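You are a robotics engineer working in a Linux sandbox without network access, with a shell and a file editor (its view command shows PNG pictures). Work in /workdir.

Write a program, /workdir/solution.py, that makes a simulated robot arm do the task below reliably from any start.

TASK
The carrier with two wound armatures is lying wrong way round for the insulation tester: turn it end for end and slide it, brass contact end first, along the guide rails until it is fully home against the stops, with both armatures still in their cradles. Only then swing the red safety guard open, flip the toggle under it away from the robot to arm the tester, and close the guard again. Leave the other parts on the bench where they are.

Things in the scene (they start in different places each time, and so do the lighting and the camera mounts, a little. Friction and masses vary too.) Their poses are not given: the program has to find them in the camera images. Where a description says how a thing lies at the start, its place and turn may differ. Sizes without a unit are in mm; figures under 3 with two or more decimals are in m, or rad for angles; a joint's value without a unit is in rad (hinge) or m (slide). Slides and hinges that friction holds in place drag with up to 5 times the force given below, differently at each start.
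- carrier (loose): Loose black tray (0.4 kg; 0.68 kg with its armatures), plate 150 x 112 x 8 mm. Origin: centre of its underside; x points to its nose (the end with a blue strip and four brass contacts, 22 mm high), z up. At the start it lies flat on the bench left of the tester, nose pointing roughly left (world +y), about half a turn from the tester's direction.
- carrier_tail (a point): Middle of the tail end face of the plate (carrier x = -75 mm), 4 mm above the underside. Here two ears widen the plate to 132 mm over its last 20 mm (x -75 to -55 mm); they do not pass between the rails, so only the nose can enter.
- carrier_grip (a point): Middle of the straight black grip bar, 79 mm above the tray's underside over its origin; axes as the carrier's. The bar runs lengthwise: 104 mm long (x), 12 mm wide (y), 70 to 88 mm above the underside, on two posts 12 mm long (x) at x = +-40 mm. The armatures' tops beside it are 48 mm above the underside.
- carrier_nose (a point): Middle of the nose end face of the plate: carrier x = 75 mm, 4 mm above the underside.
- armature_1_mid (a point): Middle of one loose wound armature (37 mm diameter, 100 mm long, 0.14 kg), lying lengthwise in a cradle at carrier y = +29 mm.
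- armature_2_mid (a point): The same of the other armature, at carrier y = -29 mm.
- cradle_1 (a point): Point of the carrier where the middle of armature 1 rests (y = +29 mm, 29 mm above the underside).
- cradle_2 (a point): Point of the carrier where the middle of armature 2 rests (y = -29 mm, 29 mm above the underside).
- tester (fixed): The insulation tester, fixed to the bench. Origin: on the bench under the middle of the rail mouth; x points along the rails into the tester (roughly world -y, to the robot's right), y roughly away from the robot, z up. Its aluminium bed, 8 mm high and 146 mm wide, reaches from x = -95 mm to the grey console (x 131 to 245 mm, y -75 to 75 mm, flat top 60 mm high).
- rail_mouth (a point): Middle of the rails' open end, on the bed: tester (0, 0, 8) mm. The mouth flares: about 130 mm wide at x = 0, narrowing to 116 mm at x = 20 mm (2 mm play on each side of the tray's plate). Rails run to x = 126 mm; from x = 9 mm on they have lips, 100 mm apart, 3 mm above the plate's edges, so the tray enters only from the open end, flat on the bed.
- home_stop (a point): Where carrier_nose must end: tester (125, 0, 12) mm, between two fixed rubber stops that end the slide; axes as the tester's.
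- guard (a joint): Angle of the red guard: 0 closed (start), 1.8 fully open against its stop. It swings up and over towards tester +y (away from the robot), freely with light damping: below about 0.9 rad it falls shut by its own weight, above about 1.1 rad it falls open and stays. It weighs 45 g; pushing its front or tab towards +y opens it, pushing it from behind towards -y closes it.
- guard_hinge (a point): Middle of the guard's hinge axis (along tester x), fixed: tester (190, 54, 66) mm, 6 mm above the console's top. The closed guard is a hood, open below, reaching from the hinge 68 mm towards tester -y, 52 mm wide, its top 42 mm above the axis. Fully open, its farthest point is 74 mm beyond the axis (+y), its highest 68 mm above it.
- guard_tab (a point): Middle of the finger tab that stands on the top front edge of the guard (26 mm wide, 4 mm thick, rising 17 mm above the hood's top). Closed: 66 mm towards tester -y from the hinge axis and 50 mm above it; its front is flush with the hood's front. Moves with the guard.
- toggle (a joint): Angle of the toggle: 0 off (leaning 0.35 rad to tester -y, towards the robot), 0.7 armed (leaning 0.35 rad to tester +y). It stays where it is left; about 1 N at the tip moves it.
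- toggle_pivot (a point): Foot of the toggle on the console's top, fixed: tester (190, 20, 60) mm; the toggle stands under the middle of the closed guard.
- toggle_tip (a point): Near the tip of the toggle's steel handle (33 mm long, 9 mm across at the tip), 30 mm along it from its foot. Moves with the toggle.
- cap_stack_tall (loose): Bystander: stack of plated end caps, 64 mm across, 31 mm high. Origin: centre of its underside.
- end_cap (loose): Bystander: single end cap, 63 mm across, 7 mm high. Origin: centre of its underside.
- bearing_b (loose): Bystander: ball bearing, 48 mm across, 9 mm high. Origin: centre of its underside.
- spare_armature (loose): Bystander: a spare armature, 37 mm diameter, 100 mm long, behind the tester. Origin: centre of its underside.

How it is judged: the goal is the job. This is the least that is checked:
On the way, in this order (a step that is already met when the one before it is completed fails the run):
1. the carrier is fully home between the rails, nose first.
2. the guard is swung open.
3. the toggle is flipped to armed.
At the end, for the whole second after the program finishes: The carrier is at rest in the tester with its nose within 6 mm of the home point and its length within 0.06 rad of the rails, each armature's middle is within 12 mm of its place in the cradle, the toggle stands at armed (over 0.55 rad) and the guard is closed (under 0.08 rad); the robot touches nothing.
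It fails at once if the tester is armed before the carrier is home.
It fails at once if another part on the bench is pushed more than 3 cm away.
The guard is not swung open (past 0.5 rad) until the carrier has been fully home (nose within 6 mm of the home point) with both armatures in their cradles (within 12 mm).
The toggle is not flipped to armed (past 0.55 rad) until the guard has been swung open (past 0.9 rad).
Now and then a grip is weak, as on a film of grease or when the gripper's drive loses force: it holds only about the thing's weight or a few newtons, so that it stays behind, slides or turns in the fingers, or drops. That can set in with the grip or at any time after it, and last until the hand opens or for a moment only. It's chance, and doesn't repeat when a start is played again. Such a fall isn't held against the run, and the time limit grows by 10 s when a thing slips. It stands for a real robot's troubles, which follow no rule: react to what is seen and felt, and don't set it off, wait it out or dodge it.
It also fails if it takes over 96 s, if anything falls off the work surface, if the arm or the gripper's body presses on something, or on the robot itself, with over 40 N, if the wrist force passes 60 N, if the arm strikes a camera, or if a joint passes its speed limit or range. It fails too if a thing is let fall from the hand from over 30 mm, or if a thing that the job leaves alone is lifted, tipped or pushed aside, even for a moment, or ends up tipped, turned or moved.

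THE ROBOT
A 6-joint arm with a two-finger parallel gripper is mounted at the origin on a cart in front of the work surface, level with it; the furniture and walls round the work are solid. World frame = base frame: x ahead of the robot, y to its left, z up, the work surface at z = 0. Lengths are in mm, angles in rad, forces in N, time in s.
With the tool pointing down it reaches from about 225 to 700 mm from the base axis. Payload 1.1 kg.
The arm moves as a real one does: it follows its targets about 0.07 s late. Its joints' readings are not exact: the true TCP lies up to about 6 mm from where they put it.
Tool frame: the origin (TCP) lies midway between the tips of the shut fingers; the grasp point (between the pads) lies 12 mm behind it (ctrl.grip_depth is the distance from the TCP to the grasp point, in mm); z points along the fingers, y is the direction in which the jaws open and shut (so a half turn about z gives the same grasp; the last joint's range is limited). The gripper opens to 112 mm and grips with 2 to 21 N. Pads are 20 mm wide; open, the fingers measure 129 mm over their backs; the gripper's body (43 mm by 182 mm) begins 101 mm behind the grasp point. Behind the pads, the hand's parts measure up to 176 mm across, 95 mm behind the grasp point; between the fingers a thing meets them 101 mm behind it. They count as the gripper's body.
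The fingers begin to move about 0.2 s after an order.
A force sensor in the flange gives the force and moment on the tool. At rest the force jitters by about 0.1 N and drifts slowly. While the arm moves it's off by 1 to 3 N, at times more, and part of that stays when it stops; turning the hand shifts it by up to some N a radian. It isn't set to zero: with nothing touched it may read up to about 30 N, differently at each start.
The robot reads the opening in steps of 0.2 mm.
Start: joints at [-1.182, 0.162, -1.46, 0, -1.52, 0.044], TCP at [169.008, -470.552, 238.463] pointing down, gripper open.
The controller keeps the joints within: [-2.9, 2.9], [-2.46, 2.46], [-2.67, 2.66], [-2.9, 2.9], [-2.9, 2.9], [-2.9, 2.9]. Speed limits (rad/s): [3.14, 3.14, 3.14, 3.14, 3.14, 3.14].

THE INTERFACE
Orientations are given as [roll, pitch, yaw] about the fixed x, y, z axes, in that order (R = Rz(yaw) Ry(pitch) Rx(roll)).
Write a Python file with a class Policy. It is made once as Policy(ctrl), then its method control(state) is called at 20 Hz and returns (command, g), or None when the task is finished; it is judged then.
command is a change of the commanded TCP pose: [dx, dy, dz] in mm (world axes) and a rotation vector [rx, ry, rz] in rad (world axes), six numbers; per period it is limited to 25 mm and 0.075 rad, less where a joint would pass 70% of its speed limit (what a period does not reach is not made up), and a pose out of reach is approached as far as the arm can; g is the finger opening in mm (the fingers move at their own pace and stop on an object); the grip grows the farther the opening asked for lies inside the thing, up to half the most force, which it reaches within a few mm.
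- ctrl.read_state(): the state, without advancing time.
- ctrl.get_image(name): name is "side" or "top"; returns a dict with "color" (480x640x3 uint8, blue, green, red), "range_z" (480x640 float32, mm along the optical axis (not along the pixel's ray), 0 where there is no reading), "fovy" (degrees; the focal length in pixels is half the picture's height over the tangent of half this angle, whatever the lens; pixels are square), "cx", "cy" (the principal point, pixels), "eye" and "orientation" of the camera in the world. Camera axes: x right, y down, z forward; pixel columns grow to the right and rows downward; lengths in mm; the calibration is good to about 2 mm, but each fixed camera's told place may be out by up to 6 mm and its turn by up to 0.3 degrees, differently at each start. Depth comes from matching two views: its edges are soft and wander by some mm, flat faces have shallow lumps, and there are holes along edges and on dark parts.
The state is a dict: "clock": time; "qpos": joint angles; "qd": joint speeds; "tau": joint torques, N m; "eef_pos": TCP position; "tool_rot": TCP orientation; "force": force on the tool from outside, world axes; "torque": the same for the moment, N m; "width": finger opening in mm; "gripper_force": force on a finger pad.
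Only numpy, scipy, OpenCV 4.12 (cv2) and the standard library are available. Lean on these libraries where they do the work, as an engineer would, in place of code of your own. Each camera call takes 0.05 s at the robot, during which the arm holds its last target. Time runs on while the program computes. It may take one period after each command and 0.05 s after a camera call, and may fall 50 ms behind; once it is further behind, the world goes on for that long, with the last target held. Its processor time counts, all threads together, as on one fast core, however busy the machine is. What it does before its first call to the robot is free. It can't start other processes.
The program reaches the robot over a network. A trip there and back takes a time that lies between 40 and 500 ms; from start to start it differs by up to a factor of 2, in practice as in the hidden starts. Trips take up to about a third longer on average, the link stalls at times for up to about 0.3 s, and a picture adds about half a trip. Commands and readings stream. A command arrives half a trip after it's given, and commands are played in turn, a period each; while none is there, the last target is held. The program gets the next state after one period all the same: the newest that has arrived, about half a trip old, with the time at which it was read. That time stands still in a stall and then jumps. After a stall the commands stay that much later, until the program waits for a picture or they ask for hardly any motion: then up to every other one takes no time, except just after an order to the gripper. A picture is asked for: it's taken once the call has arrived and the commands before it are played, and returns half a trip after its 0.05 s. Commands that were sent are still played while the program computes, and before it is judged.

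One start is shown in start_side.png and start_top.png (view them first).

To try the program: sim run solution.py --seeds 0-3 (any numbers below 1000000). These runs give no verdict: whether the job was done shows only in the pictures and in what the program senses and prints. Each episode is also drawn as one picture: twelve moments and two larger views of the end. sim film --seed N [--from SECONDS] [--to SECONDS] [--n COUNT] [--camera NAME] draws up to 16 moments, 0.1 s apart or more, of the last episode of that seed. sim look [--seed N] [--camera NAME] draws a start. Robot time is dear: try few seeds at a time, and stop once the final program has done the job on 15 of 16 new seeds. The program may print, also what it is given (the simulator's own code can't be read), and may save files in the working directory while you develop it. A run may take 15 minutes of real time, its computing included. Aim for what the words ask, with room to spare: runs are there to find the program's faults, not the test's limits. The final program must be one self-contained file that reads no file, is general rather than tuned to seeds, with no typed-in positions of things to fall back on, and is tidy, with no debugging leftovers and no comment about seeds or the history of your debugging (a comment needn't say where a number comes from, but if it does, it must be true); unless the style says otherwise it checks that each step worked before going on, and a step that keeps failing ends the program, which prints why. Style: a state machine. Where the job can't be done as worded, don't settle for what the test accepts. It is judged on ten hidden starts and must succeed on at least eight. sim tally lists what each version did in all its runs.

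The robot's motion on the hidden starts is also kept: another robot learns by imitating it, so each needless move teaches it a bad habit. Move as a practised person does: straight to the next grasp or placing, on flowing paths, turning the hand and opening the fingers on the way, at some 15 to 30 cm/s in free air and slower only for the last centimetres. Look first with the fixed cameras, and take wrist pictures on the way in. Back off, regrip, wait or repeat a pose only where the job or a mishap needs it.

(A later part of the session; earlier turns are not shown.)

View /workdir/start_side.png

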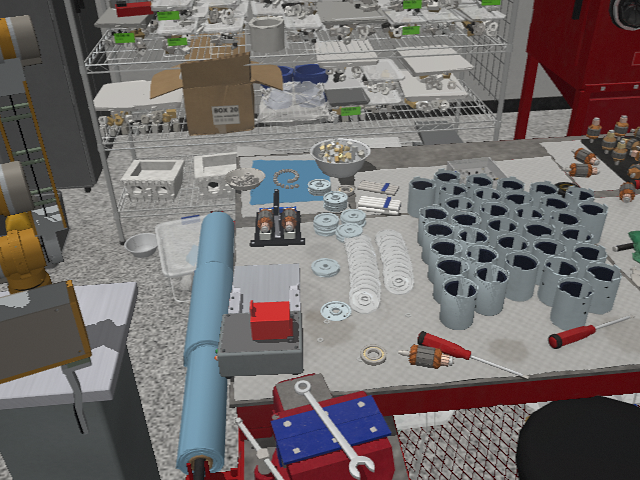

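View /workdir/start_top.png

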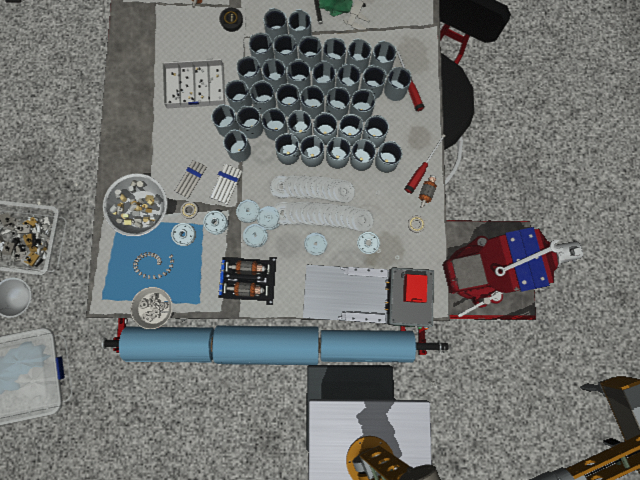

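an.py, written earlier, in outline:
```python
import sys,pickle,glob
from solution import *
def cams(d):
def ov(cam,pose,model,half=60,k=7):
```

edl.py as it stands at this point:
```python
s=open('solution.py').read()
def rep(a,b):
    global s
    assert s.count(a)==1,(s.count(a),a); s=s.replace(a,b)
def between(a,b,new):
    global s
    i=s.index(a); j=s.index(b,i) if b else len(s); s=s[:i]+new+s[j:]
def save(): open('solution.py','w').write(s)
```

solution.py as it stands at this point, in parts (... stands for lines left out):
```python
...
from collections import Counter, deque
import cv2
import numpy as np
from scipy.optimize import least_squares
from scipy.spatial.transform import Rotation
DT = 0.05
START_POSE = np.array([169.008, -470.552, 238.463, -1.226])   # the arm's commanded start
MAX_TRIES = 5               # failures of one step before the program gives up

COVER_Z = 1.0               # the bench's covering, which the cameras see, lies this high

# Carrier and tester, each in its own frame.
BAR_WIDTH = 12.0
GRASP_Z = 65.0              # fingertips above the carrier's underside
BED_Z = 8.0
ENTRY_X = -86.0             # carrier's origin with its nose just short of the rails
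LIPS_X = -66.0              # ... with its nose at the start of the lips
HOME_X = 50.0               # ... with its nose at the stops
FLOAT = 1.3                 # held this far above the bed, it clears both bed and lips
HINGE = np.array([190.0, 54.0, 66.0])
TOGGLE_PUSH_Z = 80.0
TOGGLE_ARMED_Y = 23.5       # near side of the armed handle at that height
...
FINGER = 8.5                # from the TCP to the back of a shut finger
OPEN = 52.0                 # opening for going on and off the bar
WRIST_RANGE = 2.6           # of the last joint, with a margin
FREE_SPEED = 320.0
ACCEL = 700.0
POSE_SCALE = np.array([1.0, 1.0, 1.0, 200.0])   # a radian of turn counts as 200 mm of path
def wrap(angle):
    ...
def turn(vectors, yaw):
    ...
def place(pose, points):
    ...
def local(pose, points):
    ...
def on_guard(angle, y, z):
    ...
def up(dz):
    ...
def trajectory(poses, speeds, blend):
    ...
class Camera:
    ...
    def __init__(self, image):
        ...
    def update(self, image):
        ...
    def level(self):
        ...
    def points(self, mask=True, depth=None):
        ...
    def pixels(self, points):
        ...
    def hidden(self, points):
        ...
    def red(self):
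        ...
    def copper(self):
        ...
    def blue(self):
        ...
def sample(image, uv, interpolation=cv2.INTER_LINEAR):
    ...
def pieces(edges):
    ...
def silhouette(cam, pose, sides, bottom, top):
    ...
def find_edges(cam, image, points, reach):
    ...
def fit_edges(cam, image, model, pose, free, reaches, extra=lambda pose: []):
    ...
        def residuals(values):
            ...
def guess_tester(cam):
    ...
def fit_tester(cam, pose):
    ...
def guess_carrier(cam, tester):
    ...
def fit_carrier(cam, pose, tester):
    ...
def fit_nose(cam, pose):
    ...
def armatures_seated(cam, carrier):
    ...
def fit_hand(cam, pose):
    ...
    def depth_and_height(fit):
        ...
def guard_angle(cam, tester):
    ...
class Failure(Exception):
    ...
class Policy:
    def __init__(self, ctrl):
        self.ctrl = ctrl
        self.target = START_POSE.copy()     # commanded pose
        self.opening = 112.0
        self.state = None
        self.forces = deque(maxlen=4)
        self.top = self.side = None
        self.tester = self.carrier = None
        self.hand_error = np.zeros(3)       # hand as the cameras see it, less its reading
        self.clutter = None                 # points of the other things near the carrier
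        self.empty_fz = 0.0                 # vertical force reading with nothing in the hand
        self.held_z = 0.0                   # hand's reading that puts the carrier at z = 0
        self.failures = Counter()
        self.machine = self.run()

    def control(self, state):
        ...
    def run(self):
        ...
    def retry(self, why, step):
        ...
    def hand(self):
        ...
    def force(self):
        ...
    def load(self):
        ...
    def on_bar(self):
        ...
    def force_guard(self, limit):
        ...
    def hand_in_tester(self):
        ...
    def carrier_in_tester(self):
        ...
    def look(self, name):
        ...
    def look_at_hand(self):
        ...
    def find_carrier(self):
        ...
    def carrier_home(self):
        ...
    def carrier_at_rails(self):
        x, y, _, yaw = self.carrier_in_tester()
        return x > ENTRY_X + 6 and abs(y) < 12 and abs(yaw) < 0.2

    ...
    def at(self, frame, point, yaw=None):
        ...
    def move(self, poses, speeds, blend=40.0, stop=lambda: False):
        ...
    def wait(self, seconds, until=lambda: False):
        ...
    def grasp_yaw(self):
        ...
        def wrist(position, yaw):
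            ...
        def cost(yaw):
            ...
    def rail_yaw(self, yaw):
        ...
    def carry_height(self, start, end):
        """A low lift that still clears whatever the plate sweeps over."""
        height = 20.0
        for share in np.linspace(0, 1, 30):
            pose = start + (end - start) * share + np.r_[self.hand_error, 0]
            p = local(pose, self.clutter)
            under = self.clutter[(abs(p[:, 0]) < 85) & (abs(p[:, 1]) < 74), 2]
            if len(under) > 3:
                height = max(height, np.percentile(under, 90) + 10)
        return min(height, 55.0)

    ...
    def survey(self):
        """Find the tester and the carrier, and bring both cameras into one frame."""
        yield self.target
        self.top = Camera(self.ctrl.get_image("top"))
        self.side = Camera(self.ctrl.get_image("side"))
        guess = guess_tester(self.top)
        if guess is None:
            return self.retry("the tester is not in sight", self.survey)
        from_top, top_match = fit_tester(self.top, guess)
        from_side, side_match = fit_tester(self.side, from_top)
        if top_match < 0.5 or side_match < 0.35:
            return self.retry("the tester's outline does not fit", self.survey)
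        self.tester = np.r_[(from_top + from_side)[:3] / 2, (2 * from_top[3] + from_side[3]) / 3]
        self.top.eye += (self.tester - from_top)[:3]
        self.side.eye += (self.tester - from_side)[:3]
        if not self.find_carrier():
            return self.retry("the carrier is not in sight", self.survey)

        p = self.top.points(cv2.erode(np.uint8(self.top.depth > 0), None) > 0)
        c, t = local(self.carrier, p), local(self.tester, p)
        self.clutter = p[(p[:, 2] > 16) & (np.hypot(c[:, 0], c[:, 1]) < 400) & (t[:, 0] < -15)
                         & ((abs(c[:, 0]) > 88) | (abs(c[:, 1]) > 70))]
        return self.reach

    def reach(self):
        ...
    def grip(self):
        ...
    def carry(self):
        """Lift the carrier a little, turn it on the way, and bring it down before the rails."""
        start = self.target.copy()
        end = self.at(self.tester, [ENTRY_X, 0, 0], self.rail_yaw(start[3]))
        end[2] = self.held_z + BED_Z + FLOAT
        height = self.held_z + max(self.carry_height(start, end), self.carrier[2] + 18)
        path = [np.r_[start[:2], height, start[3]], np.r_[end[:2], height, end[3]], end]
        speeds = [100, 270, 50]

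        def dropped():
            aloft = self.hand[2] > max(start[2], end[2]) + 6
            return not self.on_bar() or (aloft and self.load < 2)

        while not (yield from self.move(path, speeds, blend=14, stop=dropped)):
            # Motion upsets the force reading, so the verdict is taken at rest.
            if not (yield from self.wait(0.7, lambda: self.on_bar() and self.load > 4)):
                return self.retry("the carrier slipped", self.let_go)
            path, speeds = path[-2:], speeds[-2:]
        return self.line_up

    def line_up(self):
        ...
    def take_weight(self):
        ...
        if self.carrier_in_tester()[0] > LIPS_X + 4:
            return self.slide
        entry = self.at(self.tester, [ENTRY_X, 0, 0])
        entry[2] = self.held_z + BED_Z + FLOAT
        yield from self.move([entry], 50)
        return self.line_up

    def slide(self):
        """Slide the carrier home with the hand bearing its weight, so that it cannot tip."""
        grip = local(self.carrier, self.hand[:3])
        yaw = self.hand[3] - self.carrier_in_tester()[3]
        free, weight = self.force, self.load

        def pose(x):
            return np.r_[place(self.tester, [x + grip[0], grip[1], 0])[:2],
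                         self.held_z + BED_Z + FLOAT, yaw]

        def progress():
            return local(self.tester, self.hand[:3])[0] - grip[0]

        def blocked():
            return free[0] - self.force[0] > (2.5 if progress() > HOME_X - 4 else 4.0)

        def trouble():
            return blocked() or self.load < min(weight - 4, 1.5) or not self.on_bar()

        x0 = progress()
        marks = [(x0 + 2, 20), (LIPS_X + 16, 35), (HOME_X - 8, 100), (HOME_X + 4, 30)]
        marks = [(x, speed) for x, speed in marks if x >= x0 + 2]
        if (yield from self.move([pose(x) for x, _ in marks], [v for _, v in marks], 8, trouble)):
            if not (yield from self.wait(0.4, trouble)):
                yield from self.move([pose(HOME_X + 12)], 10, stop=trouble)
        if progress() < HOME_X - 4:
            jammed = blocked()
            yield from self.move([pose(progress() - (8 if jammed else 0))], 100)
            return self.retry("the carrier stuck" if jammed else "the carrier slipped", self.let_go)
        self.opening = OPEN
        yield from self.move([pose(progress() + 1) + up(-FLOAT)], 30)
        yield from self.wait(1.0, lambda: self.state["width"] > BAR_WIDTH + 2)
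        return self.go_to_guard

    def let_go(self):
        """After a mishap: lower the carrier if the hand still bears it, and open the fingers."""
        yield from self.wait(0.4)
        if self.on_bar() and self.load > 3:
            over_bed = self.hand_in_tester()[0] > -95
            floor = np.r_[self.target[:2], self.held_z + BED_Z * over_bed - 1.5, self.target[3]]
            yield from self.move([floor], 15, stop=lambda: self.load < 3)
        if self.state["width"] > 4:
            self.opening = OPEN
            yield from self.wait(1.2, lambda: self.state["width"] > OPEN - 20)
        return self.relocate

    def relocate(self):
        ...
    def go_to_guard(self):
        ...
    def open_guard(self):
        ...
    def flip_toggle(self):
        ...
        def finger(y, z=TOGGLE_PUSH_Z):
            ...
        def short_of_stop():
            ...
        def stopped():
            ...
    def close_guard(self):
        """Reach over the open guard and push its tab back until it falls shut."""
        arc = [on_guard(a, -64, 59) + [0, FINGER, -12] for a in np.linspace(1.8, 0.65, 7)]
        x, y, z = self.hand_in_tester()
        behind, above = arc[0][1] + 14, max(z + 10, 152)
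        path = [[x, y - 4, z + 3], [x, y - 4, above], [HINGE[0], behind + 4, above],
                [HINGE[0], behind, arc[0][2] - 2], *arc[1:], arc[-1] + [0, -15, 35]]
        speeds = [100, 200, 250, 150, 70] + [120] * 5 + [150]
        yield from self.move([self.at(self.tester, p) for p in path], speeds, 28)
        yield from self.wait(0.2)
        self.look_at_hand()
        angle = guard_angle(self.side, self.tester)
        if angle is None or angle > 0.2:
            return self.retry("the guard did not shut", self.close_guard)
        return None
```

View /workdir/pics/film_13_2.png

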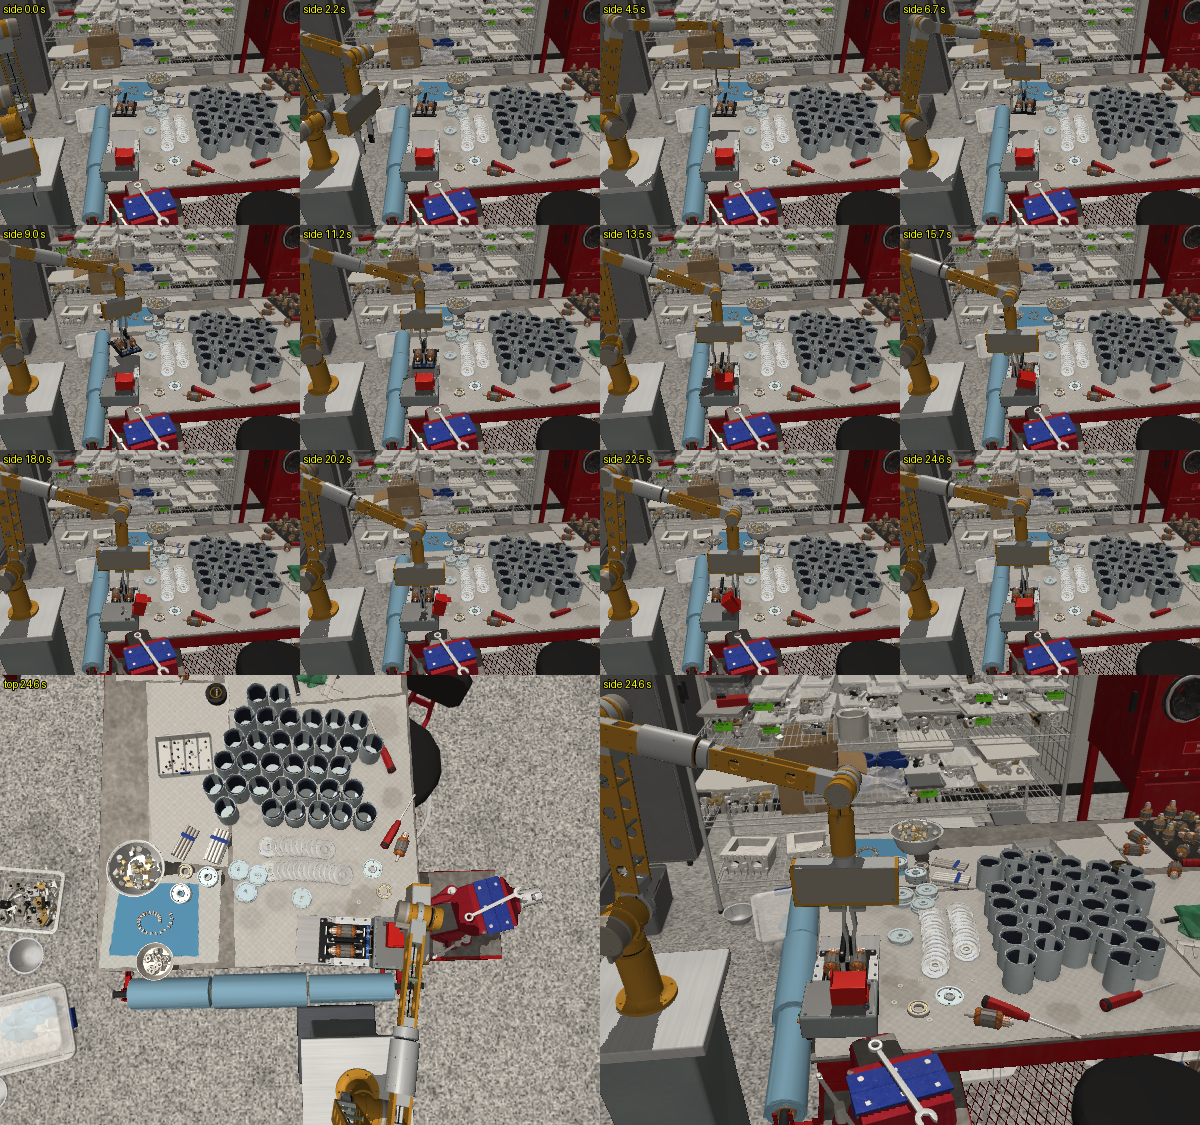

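```bash
cd /workdir; cat > an5.py <<'E'
from an import *
out=[]
for f in sys.argv[1:]:
    d=pickle.load(open(f,'rb')); T=d['T']; t,s=cams(d); C=fit_carrier(t,guess_carrier(t,T),T)[0]
    a0=guard_angle(s,T); s.update(d['ims'][-1][2]); print(a0,guard_angle(s,T))
    p = t.points(cv2.erode(np.uint8(t.depth > 0), None) > 0); c,tt=local(C,p),local(T,p)
    cl=p[(p[:, 2] > 16) & (np.hypot(c[:, 0], c[:, 1]) < 400) & (tt[:, 0] < -15) & ((abs(c[:, 0]) > 88) | (abs(c[:, 1]) > 70))]
    E=np.r_[place(T,[-95,0,0]),T[3]]; im=cv2.resize(t.bgr.astype(np.uint8),None,fx=4,fy=4)
    for sh in np.linspace(0,1,30):
        P=C+(E-C)*sh; l=local(P,cl); u=cl[(abs(l[:,0])<85)&(abs(l[:,1])<74)]
        for q in t.pixels(u): cv2.circle(im,tuple((q*4+2).astype(int)),2,(0,0,255),-1)
        cv2.polylines(im,[(t.pixels(place(P,[(75,56,20),(75,-56,20),(-75,-66,20),(-75,66,20)]))*4+2).astype(np.int32)],True,(0,255,0),1)
    out.append(im[750:1350,550:1450])
cv2.imwrite('d/a.png',np.vstack([np.hstack(out[:2]),np.hstack(out[2:])]))
E
python3 an5.py d/r_6515.pkl d/r_1821.pkl d/r_488.pkl d/r_5885.pkl
```

View /workdir/d/a.png

```text
-0.00569125183914565 -0.002360249292245875
0.058940560713375056 0.06795487763709485
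0.04643456122535072 0.07075573927717871
0.006618675034553156 0.023071922105943443
```

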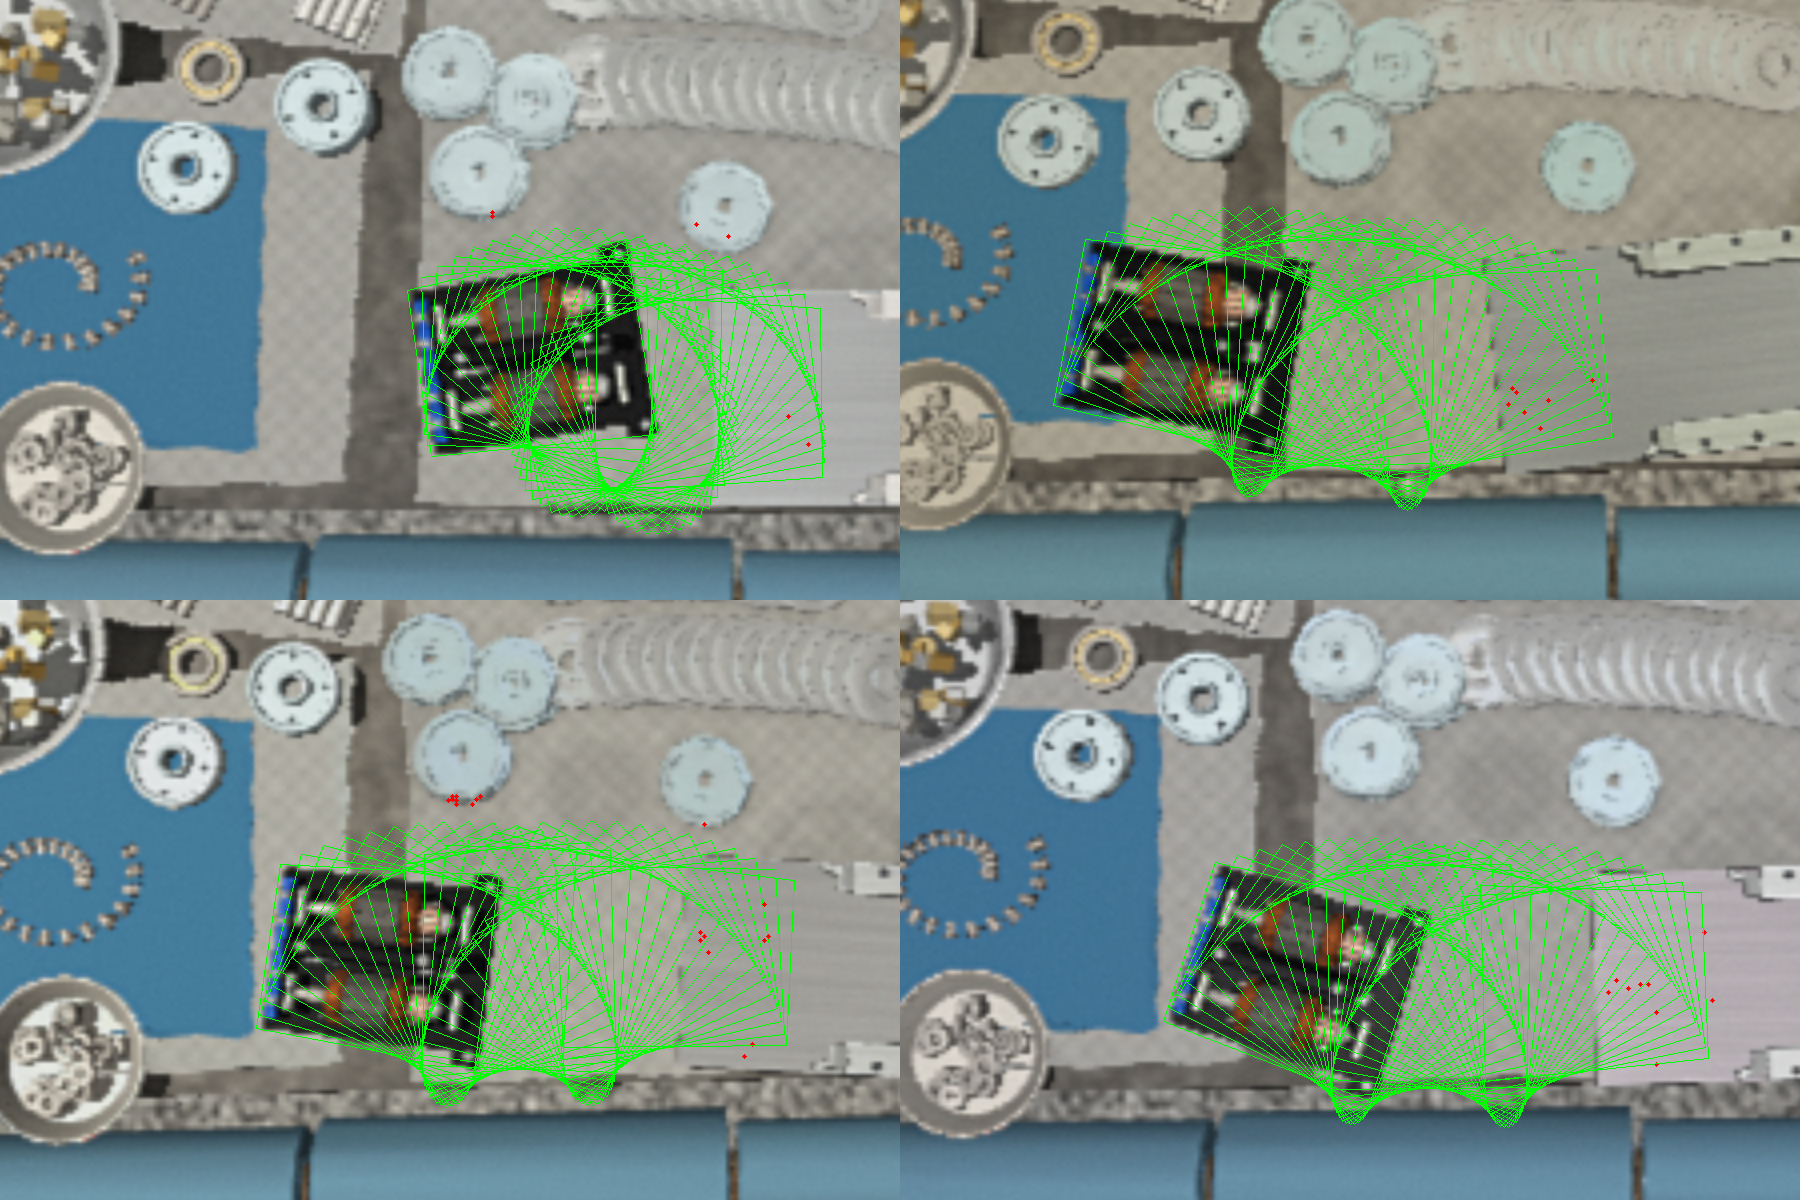

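```bash
cd /workdir; python3 - <<'E'
from edl import *
rep('ENTRY_X = -86.0 ','ENTRY_X = -94.0 ')
rep('return x > ENTRY_X + 6 and','return x > LIPS_X - 16 and')
rep('''            under = self.clutter[(abs(p[:, 0]) < 85) & (abs(p[:, 1]) < 74), 2]
            if len(under) > 3:
                height = max(height, np.percentile(under, 90) + 10)
        return min(height, 55.0)''','''            half_width = np.where(p[:, 0] < -50, 66, 56)
            gap = np.hypot(np.maximum(abs(p[:, 0]) - 75, 0), np.maximum(abs(p[:, 1]) - half_width, 0))
            if np.sum(gap < 10) > 3:
                height = max(height, self.clutter[gap < 18, 2].max() + 8)
        return min(height, 55.0)''')
rep('''        p = self.top.points(cv2.erode(np.uint8(self.top.depth > 0), None) > 0)
''','''        self.shut_angle = guard_angle(self.side, self.tester) or 0.0

        p = self.top.points(depth=cv2.medianBlur(self.top.depth, 5))
''')
rep("self.survey)\n\n        self.shut","self.survey)\n        self.shut")
rep('(p[:, 2] > 16)','(p[:, 2] > 14)')
rep('''        self.empty_fz = 0.0  ''','''        self.shut_angle = 0.0               # what the shut guard's angle reads as
        self.empty_fz = 0.0  ''')
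rep('angle is None or angle > 0.2:','angle is None or angle > self.shut_angle + 0.1:')
rep('''        path = [np.r_[start[:2], height, start[3]], np.r_[end[:2], height, end[3]], end]
        speeds = [100, 270, 50]
''','''        path = [start + up(5), np.r_[start[:2], height, start[3]],
                np.r_[end[:2], height, end[3]], end]
        speeds = [25, 90, 270, 50]
''')
between('    def slide(self):','    def let_go','''    def slide(self):
        """Slide the carrier home with the hand bearing its weight, so that it cannot tip."""
        grip = local(self.carrier, self.hand[:3])
        yaw = self.hand[3] - self.carrier_in_tester()[3]
        free, weight = self.force, max(self.load, 6.0)
        height, sunk_for = FLOAT, 0.0

        def pose(x):
            return np.r_[place(self.tester, [x + grip[0], grip[1], 0])[:2], self.held_z + BED_Z, yaw]

        def progress():
            return local(self.tester, self.hand[:3])[0] - grip[0]

        def blocked():
            # Under the lips it cannot tip, and some drag does no harm.
            under_lips = LIPS_X + 20 < progress() < HOME_X - 5
            return free[0] - self.force[0] > (7.0 if under_lips else 3.5)

        x0 = progress()
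        marks = [(x0 + 6, 40), (LIPS_X + 16, 40), (HOME_X - 10, 100), (HOME_X + 3, 30)]
        marks = [(x, speed) for x, speed in marks if x >= x0 + 6] or [(x0 + 4, 30)]
        poses = [self.target - up(height)] + [pose(x) for x, _ in marks]
        feel_for_stops = [poses[-1]] * 6 + [pose(marks[-1][0] + d) for d in np.arange(0, 10, 0.5)]
        for next_pose in [*trajectory(poses, [speed for _, speed in marks], 8), *feel_for_stops]:
            sunk_for = sunk_for + DT if self.load < 1.5 else 0.0
            if blocked() or sunk_for > 0.5 or not self.on_bar():
                break
            if abs(weight - self.load) > 1.5:       # rubbing on the bed or on the lips
                height = np.clip(height + 0.12 * np.sign(weight - self.load), 0.3, FLOAT + 1.2)
            yield next_pose + up(height)

        if progress() < HOME_X - 6:
            if not blocked():
                return self.retry("the carrier slipped", self.let_go)
            yield from self.move([pose(progress() - 6) + up(FLOAT)], 150)
            return self.retry("the carrier stuck", self.let_go)
        self.opening = OPEN
        yield from self.move([pose(progress() + 1)], 30)
        yield from self.wait(1.0, lambda: self.state["width"] > BAR_WIDTH + 2)
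        return self.go_to_guard

''')
save()
E
cat solution.py dbg_tail.py > dbg.py; sim run dbg.py --seeds 4-9 | grep -v fit_tester
```

```text
seed 4: ran (24.67 s, 0.33 s of it while the program computed)
  peaks (forces smoothed over 0.04 s; joint_speed as a share of its limit): {'wrist_N': 11.04, 'joint_speed': 0.39}
  printed:
      0.0 survey
        fit_carrier (array([446.62, 323.89,   0.  ,   1.63]), np.float64(0.9545454545454546))
        guard_angle 0.0841608628727939
      0.0 reach [0. 0. 0.] C [-238.9   -18.71    0.   -300.24] H [ 573.35 -232.82  235.46] load 4.4
      5.5 grip [ 0.27 -4.49  1.82] C [-238.9   -18.71    0.   -300.24] H [-234.21  -18.39   66.57] load 4.7
      6.3 carry [ 0.27 -4.49  1.82] C [-238.9   -18.71    0.   -300.24] H [-238.36  -19.69   64.79] load 0.5
        lift 20.0
      9.5 line_up [ 0.27 -4.49  1.82] C [-238.9   -18.71    0.   -300.24] H [-96.78   1.12  85.88] load 6.1
        fit_nose (array([453.66, 180.38,   9.71,  -1.65]), np.float64(1.0))
     10.2 slide [-0.47 -3.75  1.92] C [-96.39  -0.39   9.71  -0.1 ] H [-94.57  -1.27  74.53] load 6.5
     13.3 go_to_guard [-0.47 -3.75  1.92] C [-96.39  -0.39   9.71  -0.1 ] H [52.18  0.05 75.43] load 3.0
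        fit_carrier (array([440.55,  33.41,   8.  ,  -1.66]), np.float64(0.8))
     15.1 open_guard [-0.47 -3.75  1.92] C [51.15 -1.89  8.   -0.73] H [190.55 -33.24  99.37] load -0.1
        guard_angle 1.6898017957531
     17.5 flip_toggle [-2.07 -5.9   2.63] C [51.15 -1.89  8.   -0.73] H [192.26  86.23 159.66] load 0.8
     19.6 close_guard [-2.07 -5.9   2.63] C [51.15 -1.89  8.   -0.73] H [190.58  15.03  79.73] load -4.4
        guard_angle 0.08687532319963776
    Done: carrier home, tester armed, guard shut.
    d/r_14714.pkl
seed 5: ran (24.88 s, 0.33 s of it while the program computed)
  peaks (forces smoothed over 0.04 s; joint_speed as a share of its limit): {'wrist_N': 13.5, 'joint_speed': 0.38}
  printed:
      0.0 survey
        fit_carrier (array([433.3 , 358.36,   0.  ,   1.16]), np.float64(0.9545454545454546))
        guard_angle 0.08374750979962498
      0.0 reach [0. 0. 0.] C [-253.36  -21.47    0.    276.85] H [ 584.21 -251.05  235.46] load 2.9
      5.5 grip [ 0.76 -5.87  1.81] C [-253.36  -21.47    0.    276.85] H [-247.31  -20.88   66.58] load 2.6
      6.3 carry [ 0.76 -5.87  1.81] C [-253.36  -21.47    0.    276.85] H [-254.53  -21.99   64.77] load 0.2
        lift 20.0
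      9.2 line_up [ 0.76 -5.87  1.81] C [-253.36  -21.47    0.    276.85] H [-95.81   1.26  86.28] load 5.3
        fit_nose (array([448.  , 202.92,   9.83,  -1.61]), np.float64(1.0))
      9.8 slide [-0.08 -4.61  1.45] C [-98.66  -0.34   9.83  -0.16] H [-95.07  -0.62  74.11] load 5.3
     13.0 go_to_guard [-0.08 -4.61  1.45] C [-98.66  -0.34   9.83  -0.16] H [54.3   0.61 75.42] load 2.9
        fit_carrier (array([440.05,  53.48,   8.  ,  -1.63]), np.float64(0.8))
     14.8 open_guard [-0.08 -4.61  1.45] C [50.98 -2.1   8.   -1.35] H [190.82 -33.27  99.71] load -0.4
        guard_angle 1.6919594070002582
     17.3 flip_toggle [-1.12 -5.49  2.01] C [50.98 -2.1   8.   -1.35] H [190.92  86.54 159.52] load -0.1
     19.8 close_guard [-1.12 -5.49  2.01] C [50.98 -2.1   8.   -1.35] H [191.06  16.43  79.73] load -6.4
        guard_angle 0.056755033866972227
    Done: carrier home, tester armed, guard shut.
    d/r_2799.pkl
seed 6: ran (26.35 s, 0.33 s of it while the program computed)
  peaks (forces smoothed over 0.04 s; joint_speed as a share of its limit): {'wrist_N': 13.58, 'joint_speed': 0.39}
  printed:
      0.0 survey
        fit_carrier (array([466.41, 384.36,   0.  ,   2.16]), np.float64(1.0))
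        guard_angle 0.020636735812208595
      0.0 reach [0. 0. 0.] C [-300.44   25.86    0.   -254.7 ] H [ 554.86 -265.65  235.46] load -1.8
      5.8 grip [4.88 3.66 2.4 ] C [-300.44   25.86    0.   -254.7 ] H [-304.17   30.38   67.02] load -1.9
      6.6 carry [4.88 3.66 2.4 ] C [-300.44   25.86    0.   -254.7 ] H [-300.5    27.38   64.39] load 1.4
        lift 38.95581718837411
     10.7 line_up [4.88 3.66 2.4 ] C [-300.44   25.86    0.   -254.7 ] H [-94.83   1.41  88.99] load 7.1
        fit_nose (array([437.61, 177.86,   9.25,  -1.58]), np.float64(1.0))
     11.4 slide [1.54 2.98 2.1 ] C [-93.75  -1.57   9.25  -0.03] H [-93.64  -2.6   73.32] load 6.5
     14.5 go_to_guard [1.54 2.98 2.1 ] C [-93.75  -1.57   9.25  -0.03] H [51.09  1.69 74.8 ] load 3.9
        fit_carrier (array([435.95,  32.27,   8.  ,  -1.58]), np.float64(0.8))
     16.5 open_guard [1.54 2.98 2.1 ] C [51.86 -2.26  8.   -0.48] H [190.59 -33.58  99.31] load 0.3
        guard_angle 1.7093198815763673
     19.1 flip_toggle [-0.26 -1.27  4.17] C [51.86 -2.26  8.   -0.48] H [193.57  85.87 161.02] load 0.8
     21.3 close_guard [-0.26 -1.27  4.17] C [51.86 -2.26  8.   -0.48] H [191.7   13.66  79.72] load -4.0
        guard_angle 0.030782804118338003
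    Done: carrier home, tester armed, guard shut.
    d/r_6441.pkl
seed 7: ran (24.7 s, 0.33 s of it while the program computed)
  peaks (forces smoothed over 0.04 s; joint_speed as a share of its limit): {'wrist_N': 10.86, 'joint_speed': 0.4}
  printed:
      0.0 survey
        fit_carrier (array([434.74, 328.47,   0.  ,   1.72]), np.float64(0.9545454545454546))
        guard_angle 0.031870788707794695
      0.0 reach [0. 0. 0.] C [-217.24  -12.68    0.   -294.97] H [ 590.89 -243.65  235.46] load -1.3
      5.4 grip [-1.38 -5.58  0.97] C [-217.24  -12.68    0.   -294.97] H [-211.69  -14.32   65.73] load -1.7
      6.1 carry [-1.38 -5.58  0.97] C [-217.24  -12.68    0.   -294.97] H [-216.58  -11.53   64.78] load 0.2
        lift 20.0
      9.4 line_up [-1.38 -5.58  0.97] C [-217.24  -12.68    0.   -294.97] H [-96.57   0.03  85.2 ] load 6.8
        fit_nose (array([441.06, 207.54,   9.73,  -1.61]), np.float64(1.0))
     10.0 slide [-2.53 -5.45  1.52] C [-96.7   -1.17   9.73  -0.09] H [-94.21  -1.3   75.03] load 6.2
     13.3 go_to_guard [-2.53 -5.45  1.52] C [-96.7   -1.17   9.73  -0.09] H [52.74  0.89 76.89] load 3.4
        fit_carrier (array([435.18,  60.77,   8.  ,  -1.61]), np.float64(1.0))
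     15.1 open_guard [-2.53 -5.45  1.52] C [50.19 -0.73  8.    0.51] H [190.92 -33.09  99.85] load -0.2
        guard_angle 1.701211373789027
     17.5 flip_toggle [-3.57 -3.6   0.22] C [50.19 -0.73  8.    0.51] H [188.16  86.26 157.64] load -0.5
     19.7 close_guard [-3.57 -3.6   0.22] C [50.19 -0.73  8.    0.51] H [190.61  15.17  79.57] load -4.8
        guard_angle 0.007372258568775436
    Done: carrier home, tester armed, guard shut.
    d/r_3487.pkl
seed 8: ran (40.11 s, 0.33 s of it while the program computed)
  peaks (forces smoothed over 0.04 s; joint_speed as a share of its limit): {'wrist_N': 11.65, 'joint_speed': 0.41}
  printed:
      0.0 survey
        fit_carrier (array([502.87, 353.76,   0.  ,   1.46]), np.float64(0.9545454545454546))
        guard_angle -0.1126600282467427
      0.0 reach [0. 0. 0.] C [-236.36   74.67    0.    297.53] H [ 567.13 -302.99  235.46] load -10.5
      5.8 grip [ 5.22 -9.28  0.54] C [-236.36   74.67    0.    297.53] H [-226.52   79.2    65.22] load -10.4
      6.6 carry [ 5.22 -9.28  0.54] C [-236.36   74.67    0.    297.53] H [-236.91   73.47   64.55] load 0.1
        lift 38.97269558257403
     10.1 line_up [ 5.22 -9.28  0.54] C [-236.36   74.67    0.    297.53] H [-92.66   2.43  89.81] load 6.2
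        fit_nose (array([435.93, 209.74,   9.52,  -1.52]), np.float64(1.0))
     10.8 slide [ 4.21 -8.6   0.51] C [-96.16   0.04   9.52   0.01] H [-94.96  -0.76  74.03] load 6.2
     14.2 go_to_guard [ 4.21 -8.6   0.51] C [-96.16   0.04   9.52   0.01] H [52.06 -0.22 75.64] load 2.7
        fit_carrier (array([443.03,  61.48,   8.  ,  -1.52]), np.float64(0.8))
     16.0 open_guard [ 4.21 -8.6   0.51] C [52.26 -0.89  8.   -0.11] H [190.72 -33.33  99.44] load -1.1
        guard_angle 1.4273412900889806
     18.6 flip_toggle [ 1.69 -6.87 -0.26] C [52.26 -0.89  8.   -0.11] H [187.8   85.11 158.17] load 0.5
     20.9 close_guard [ 1.69 -6.87 -0.26] C [52.26 -0.89  8.   -0.11] H [190.38  15.27  79.69] load -4.5
        guard_angle 0.03502912945344461
    24.6 s: the guard did not shut; trying again.
     24.6 close_guard [ 1.58 -6.05 -0.72] C [52.26 -0.89  8.   -0.11] H [189.52  31.1  174.  ] load 0.9
        guard_angle 0.014697011177535746
    28.1 s: the guard did not shut; trying again.
     28.1 close_guard [ 1.41 -6.11 -0.8 ] C [52.26 -0.89  8.   -0.11] H [190.15  31.19 174.51] load 0.5
        guard_angle 0.031670162233989
    31.7 s: the guard did not shut; trying again.
     31.7 close_guard [ 1.32 -5.95 -0.97] C [52.26 -0.89  8.   -0.11] H [189.95  31.45 174.59] load 0.0
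        guard_angle 0.014721186324657687
    35.2 s: the guard did not shut; trying again.
     35.2 close_guard [ 1.36 -6.03 -0.89] C [52.26 -0.89  8.   -0.11] H [190.19  31.48 174.76] load -0.3
        guard_angle 0.02072991416990888
    Stopped: the guard did not shut, 5 times.
    d/r_280.pkl
seed 9: ran (44.09 s, 0.76 s of it while the program computed)
  peaks (forces smoothed over 0.04 s; joint_speed as a share of its limit): {'wrist_N': 15.3, 'joint_speed': 0.38}
  printed:
      0.0 survey
        fit_carrier (array([462.35, 398.03,   0.  ,   2.03]), np.float64(0.9545454545454546))
        guard_angle 0.3735165740569131
      0.0 reach [0. 0. 0.] C [-323.88   34.3     0.   -274.23] H [ 523.5  -311.48  235.46] load 9.1
      5.5 grip [3.56 3.77 0.74] C [-323.88   34.3     0.   -274.23] H [-327.31   37.91   65.48] load 9.7
      6.3 carry [3.56 3.77 0.74] C [-323.88   34.3     0.   -274.23] H [-324.51   35.32   64.58] load 0.1
        lift 20.0
      9.8 line_up [3.56 3.77 0.74] C [-323.88   34.3     0.   -274.23] H [-93.39   1.73  85.63] load 5.1
        fit_nose (array([442.76, 161.15,   9.8 ,  -1.51]), np.float64(1.0))
     10.4 slide [2.84 0.33 1.76] C [-88.65   0.21   9.8   -0.16] H [-90.33  -1.05  75.24] load 6.0
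    12.9 s: the carrier stuck; trying again.
     12.9 let_go [2.84 0.33 1.76] C [-88.65   0.21   9.8   -0.16] H [35.87  0.26 76.77] load 3.3
     14.2 relocate [2.84 0.33 1.76] C [-88.65   0.21   9.8   -0.16] H [19.32 -3.66 71.87] load -0.3
        fit_carrier (array([447.37,  45.4 ,   8.  ,  -1.49]), np.float64(0.8333333333333334))
     15.9 reach [2.84 0.33 1.76] C [27.16 -2.29  8.    1.45] H [189.19 -30.21 174.91] load 0.2
     17.9 grip [2.01 0.45 1.4 ] C [27.16 -2.29  8.    1.45] H [27.18 -3.32 72.51] load 0.0
     18.6 take_weight [2.01 0.45 1.4 ] C [27.16 -2.29  8.    1.45] H [27.24 -0.42 72.65] load 0.9
     18.9 slide [2.01 0.45 1.4 ] C [27.16 -2.29  8.    1.45] H [27.34 -1.55 73.5 ] load 4.2
     20.7 go_to_guard [2.01 0.45 1.4 ] C [27.16 -2.29  8.    1.45] H [56.84  2.03 75.04] load 0.7
        fit_carrier (array([449.42,  21.81,   8.  ,  -1.52]), np.float64(0.9))
     22.4 open_guard [2.01 0.45 1.4 ] C [50.83 -1.7   8.   -0.85] H [190.67 -33.4   99.26] load -0.5
        guard_angle None
    25.2 s: the guard did not open; trying again.
     25.2 go_to_guard [2.15 0.49 1.52] C [50.83 -1.7   8.   -0.85] H [189.65  86.86 160.3 ] load 0.6
        fit_carrier (array([449.39,  21.8 ,   8.  ,  -1.52]), np.float64(0.9))
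     26.9 open_guard [2.15 0.49 1.52] C [50.84 -1.73  8.   -0.86] H [190.32 -34.05  98.89] load 0.1
        guard_angle None
    29.6 s: the guard did not open; trying again.
     29.6 go_to_guard [2.   0.34 1.78] C [50.84 -1.73  8.   -0.86] H [189.44  86.59 161.47] load 0.5
        fit_carrier (array([449.42,  21.79,   8.  ,  -1.52]), np.float64(0.9))
     31.2 open_guard [2.   0.34 1.78] C [50.85 -1.69  8.   -0.82] H [191.61 -34.33  99.18] load -0.1
        guard_angle None
    34.0 s: the guard did not open; trying again.
     34.0 go_to_guard [1.96 0.2  1.69] C [50.85 -1.69  8.   -0.82] H [189.97  86.55 161.19] load 0.5
        fit_carrier (array([449.41,  21.8 ,   8.  ,  -1.52]), np.float64(0.9))
     35.5 open_guard [1.96 0.2  1.69] C [50.84 -1.71  8.   -0.86] H [191.53 -34.3   99.18] load -0.4
        guard_angle None
    38.3 s: the guard did not open; trying again.
     38.3 go_to_guard [2.01 0.34 1.63] C [50.84 -1.71  8.   -0.86] H [189.32  86.71 161.6 ] load 0.7
        fit_carrier (array([449.35,  21.8 ,   8.  ,  -1.52]), np.float64(0.9))
     39.9 open_guard [2.01 0.34 1.63] C [50.84 -1.77  8.   -0.85] H [191.76 -34.35  99.18] load 1.0
        guard_angle None
    Stopped: the guard did not open, 5 times.
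    d/r_6456.pkl
seed 4 drawn, picture: /workdir/pics/film_19_4.png
seed 5 drawn, picture: /workdir/pics/film_19_5.png
seed 6 drawn, picture: /workdir/pics/film_19_6.png
seed 7 drawn, picture: /workdir/pics/film_19_7.png
seed 8 drawn, picture: /workdir/pics/film_19_8.png
seed 9 drawn, picture: /workdir/pics/film_19_9.png
6 run
```

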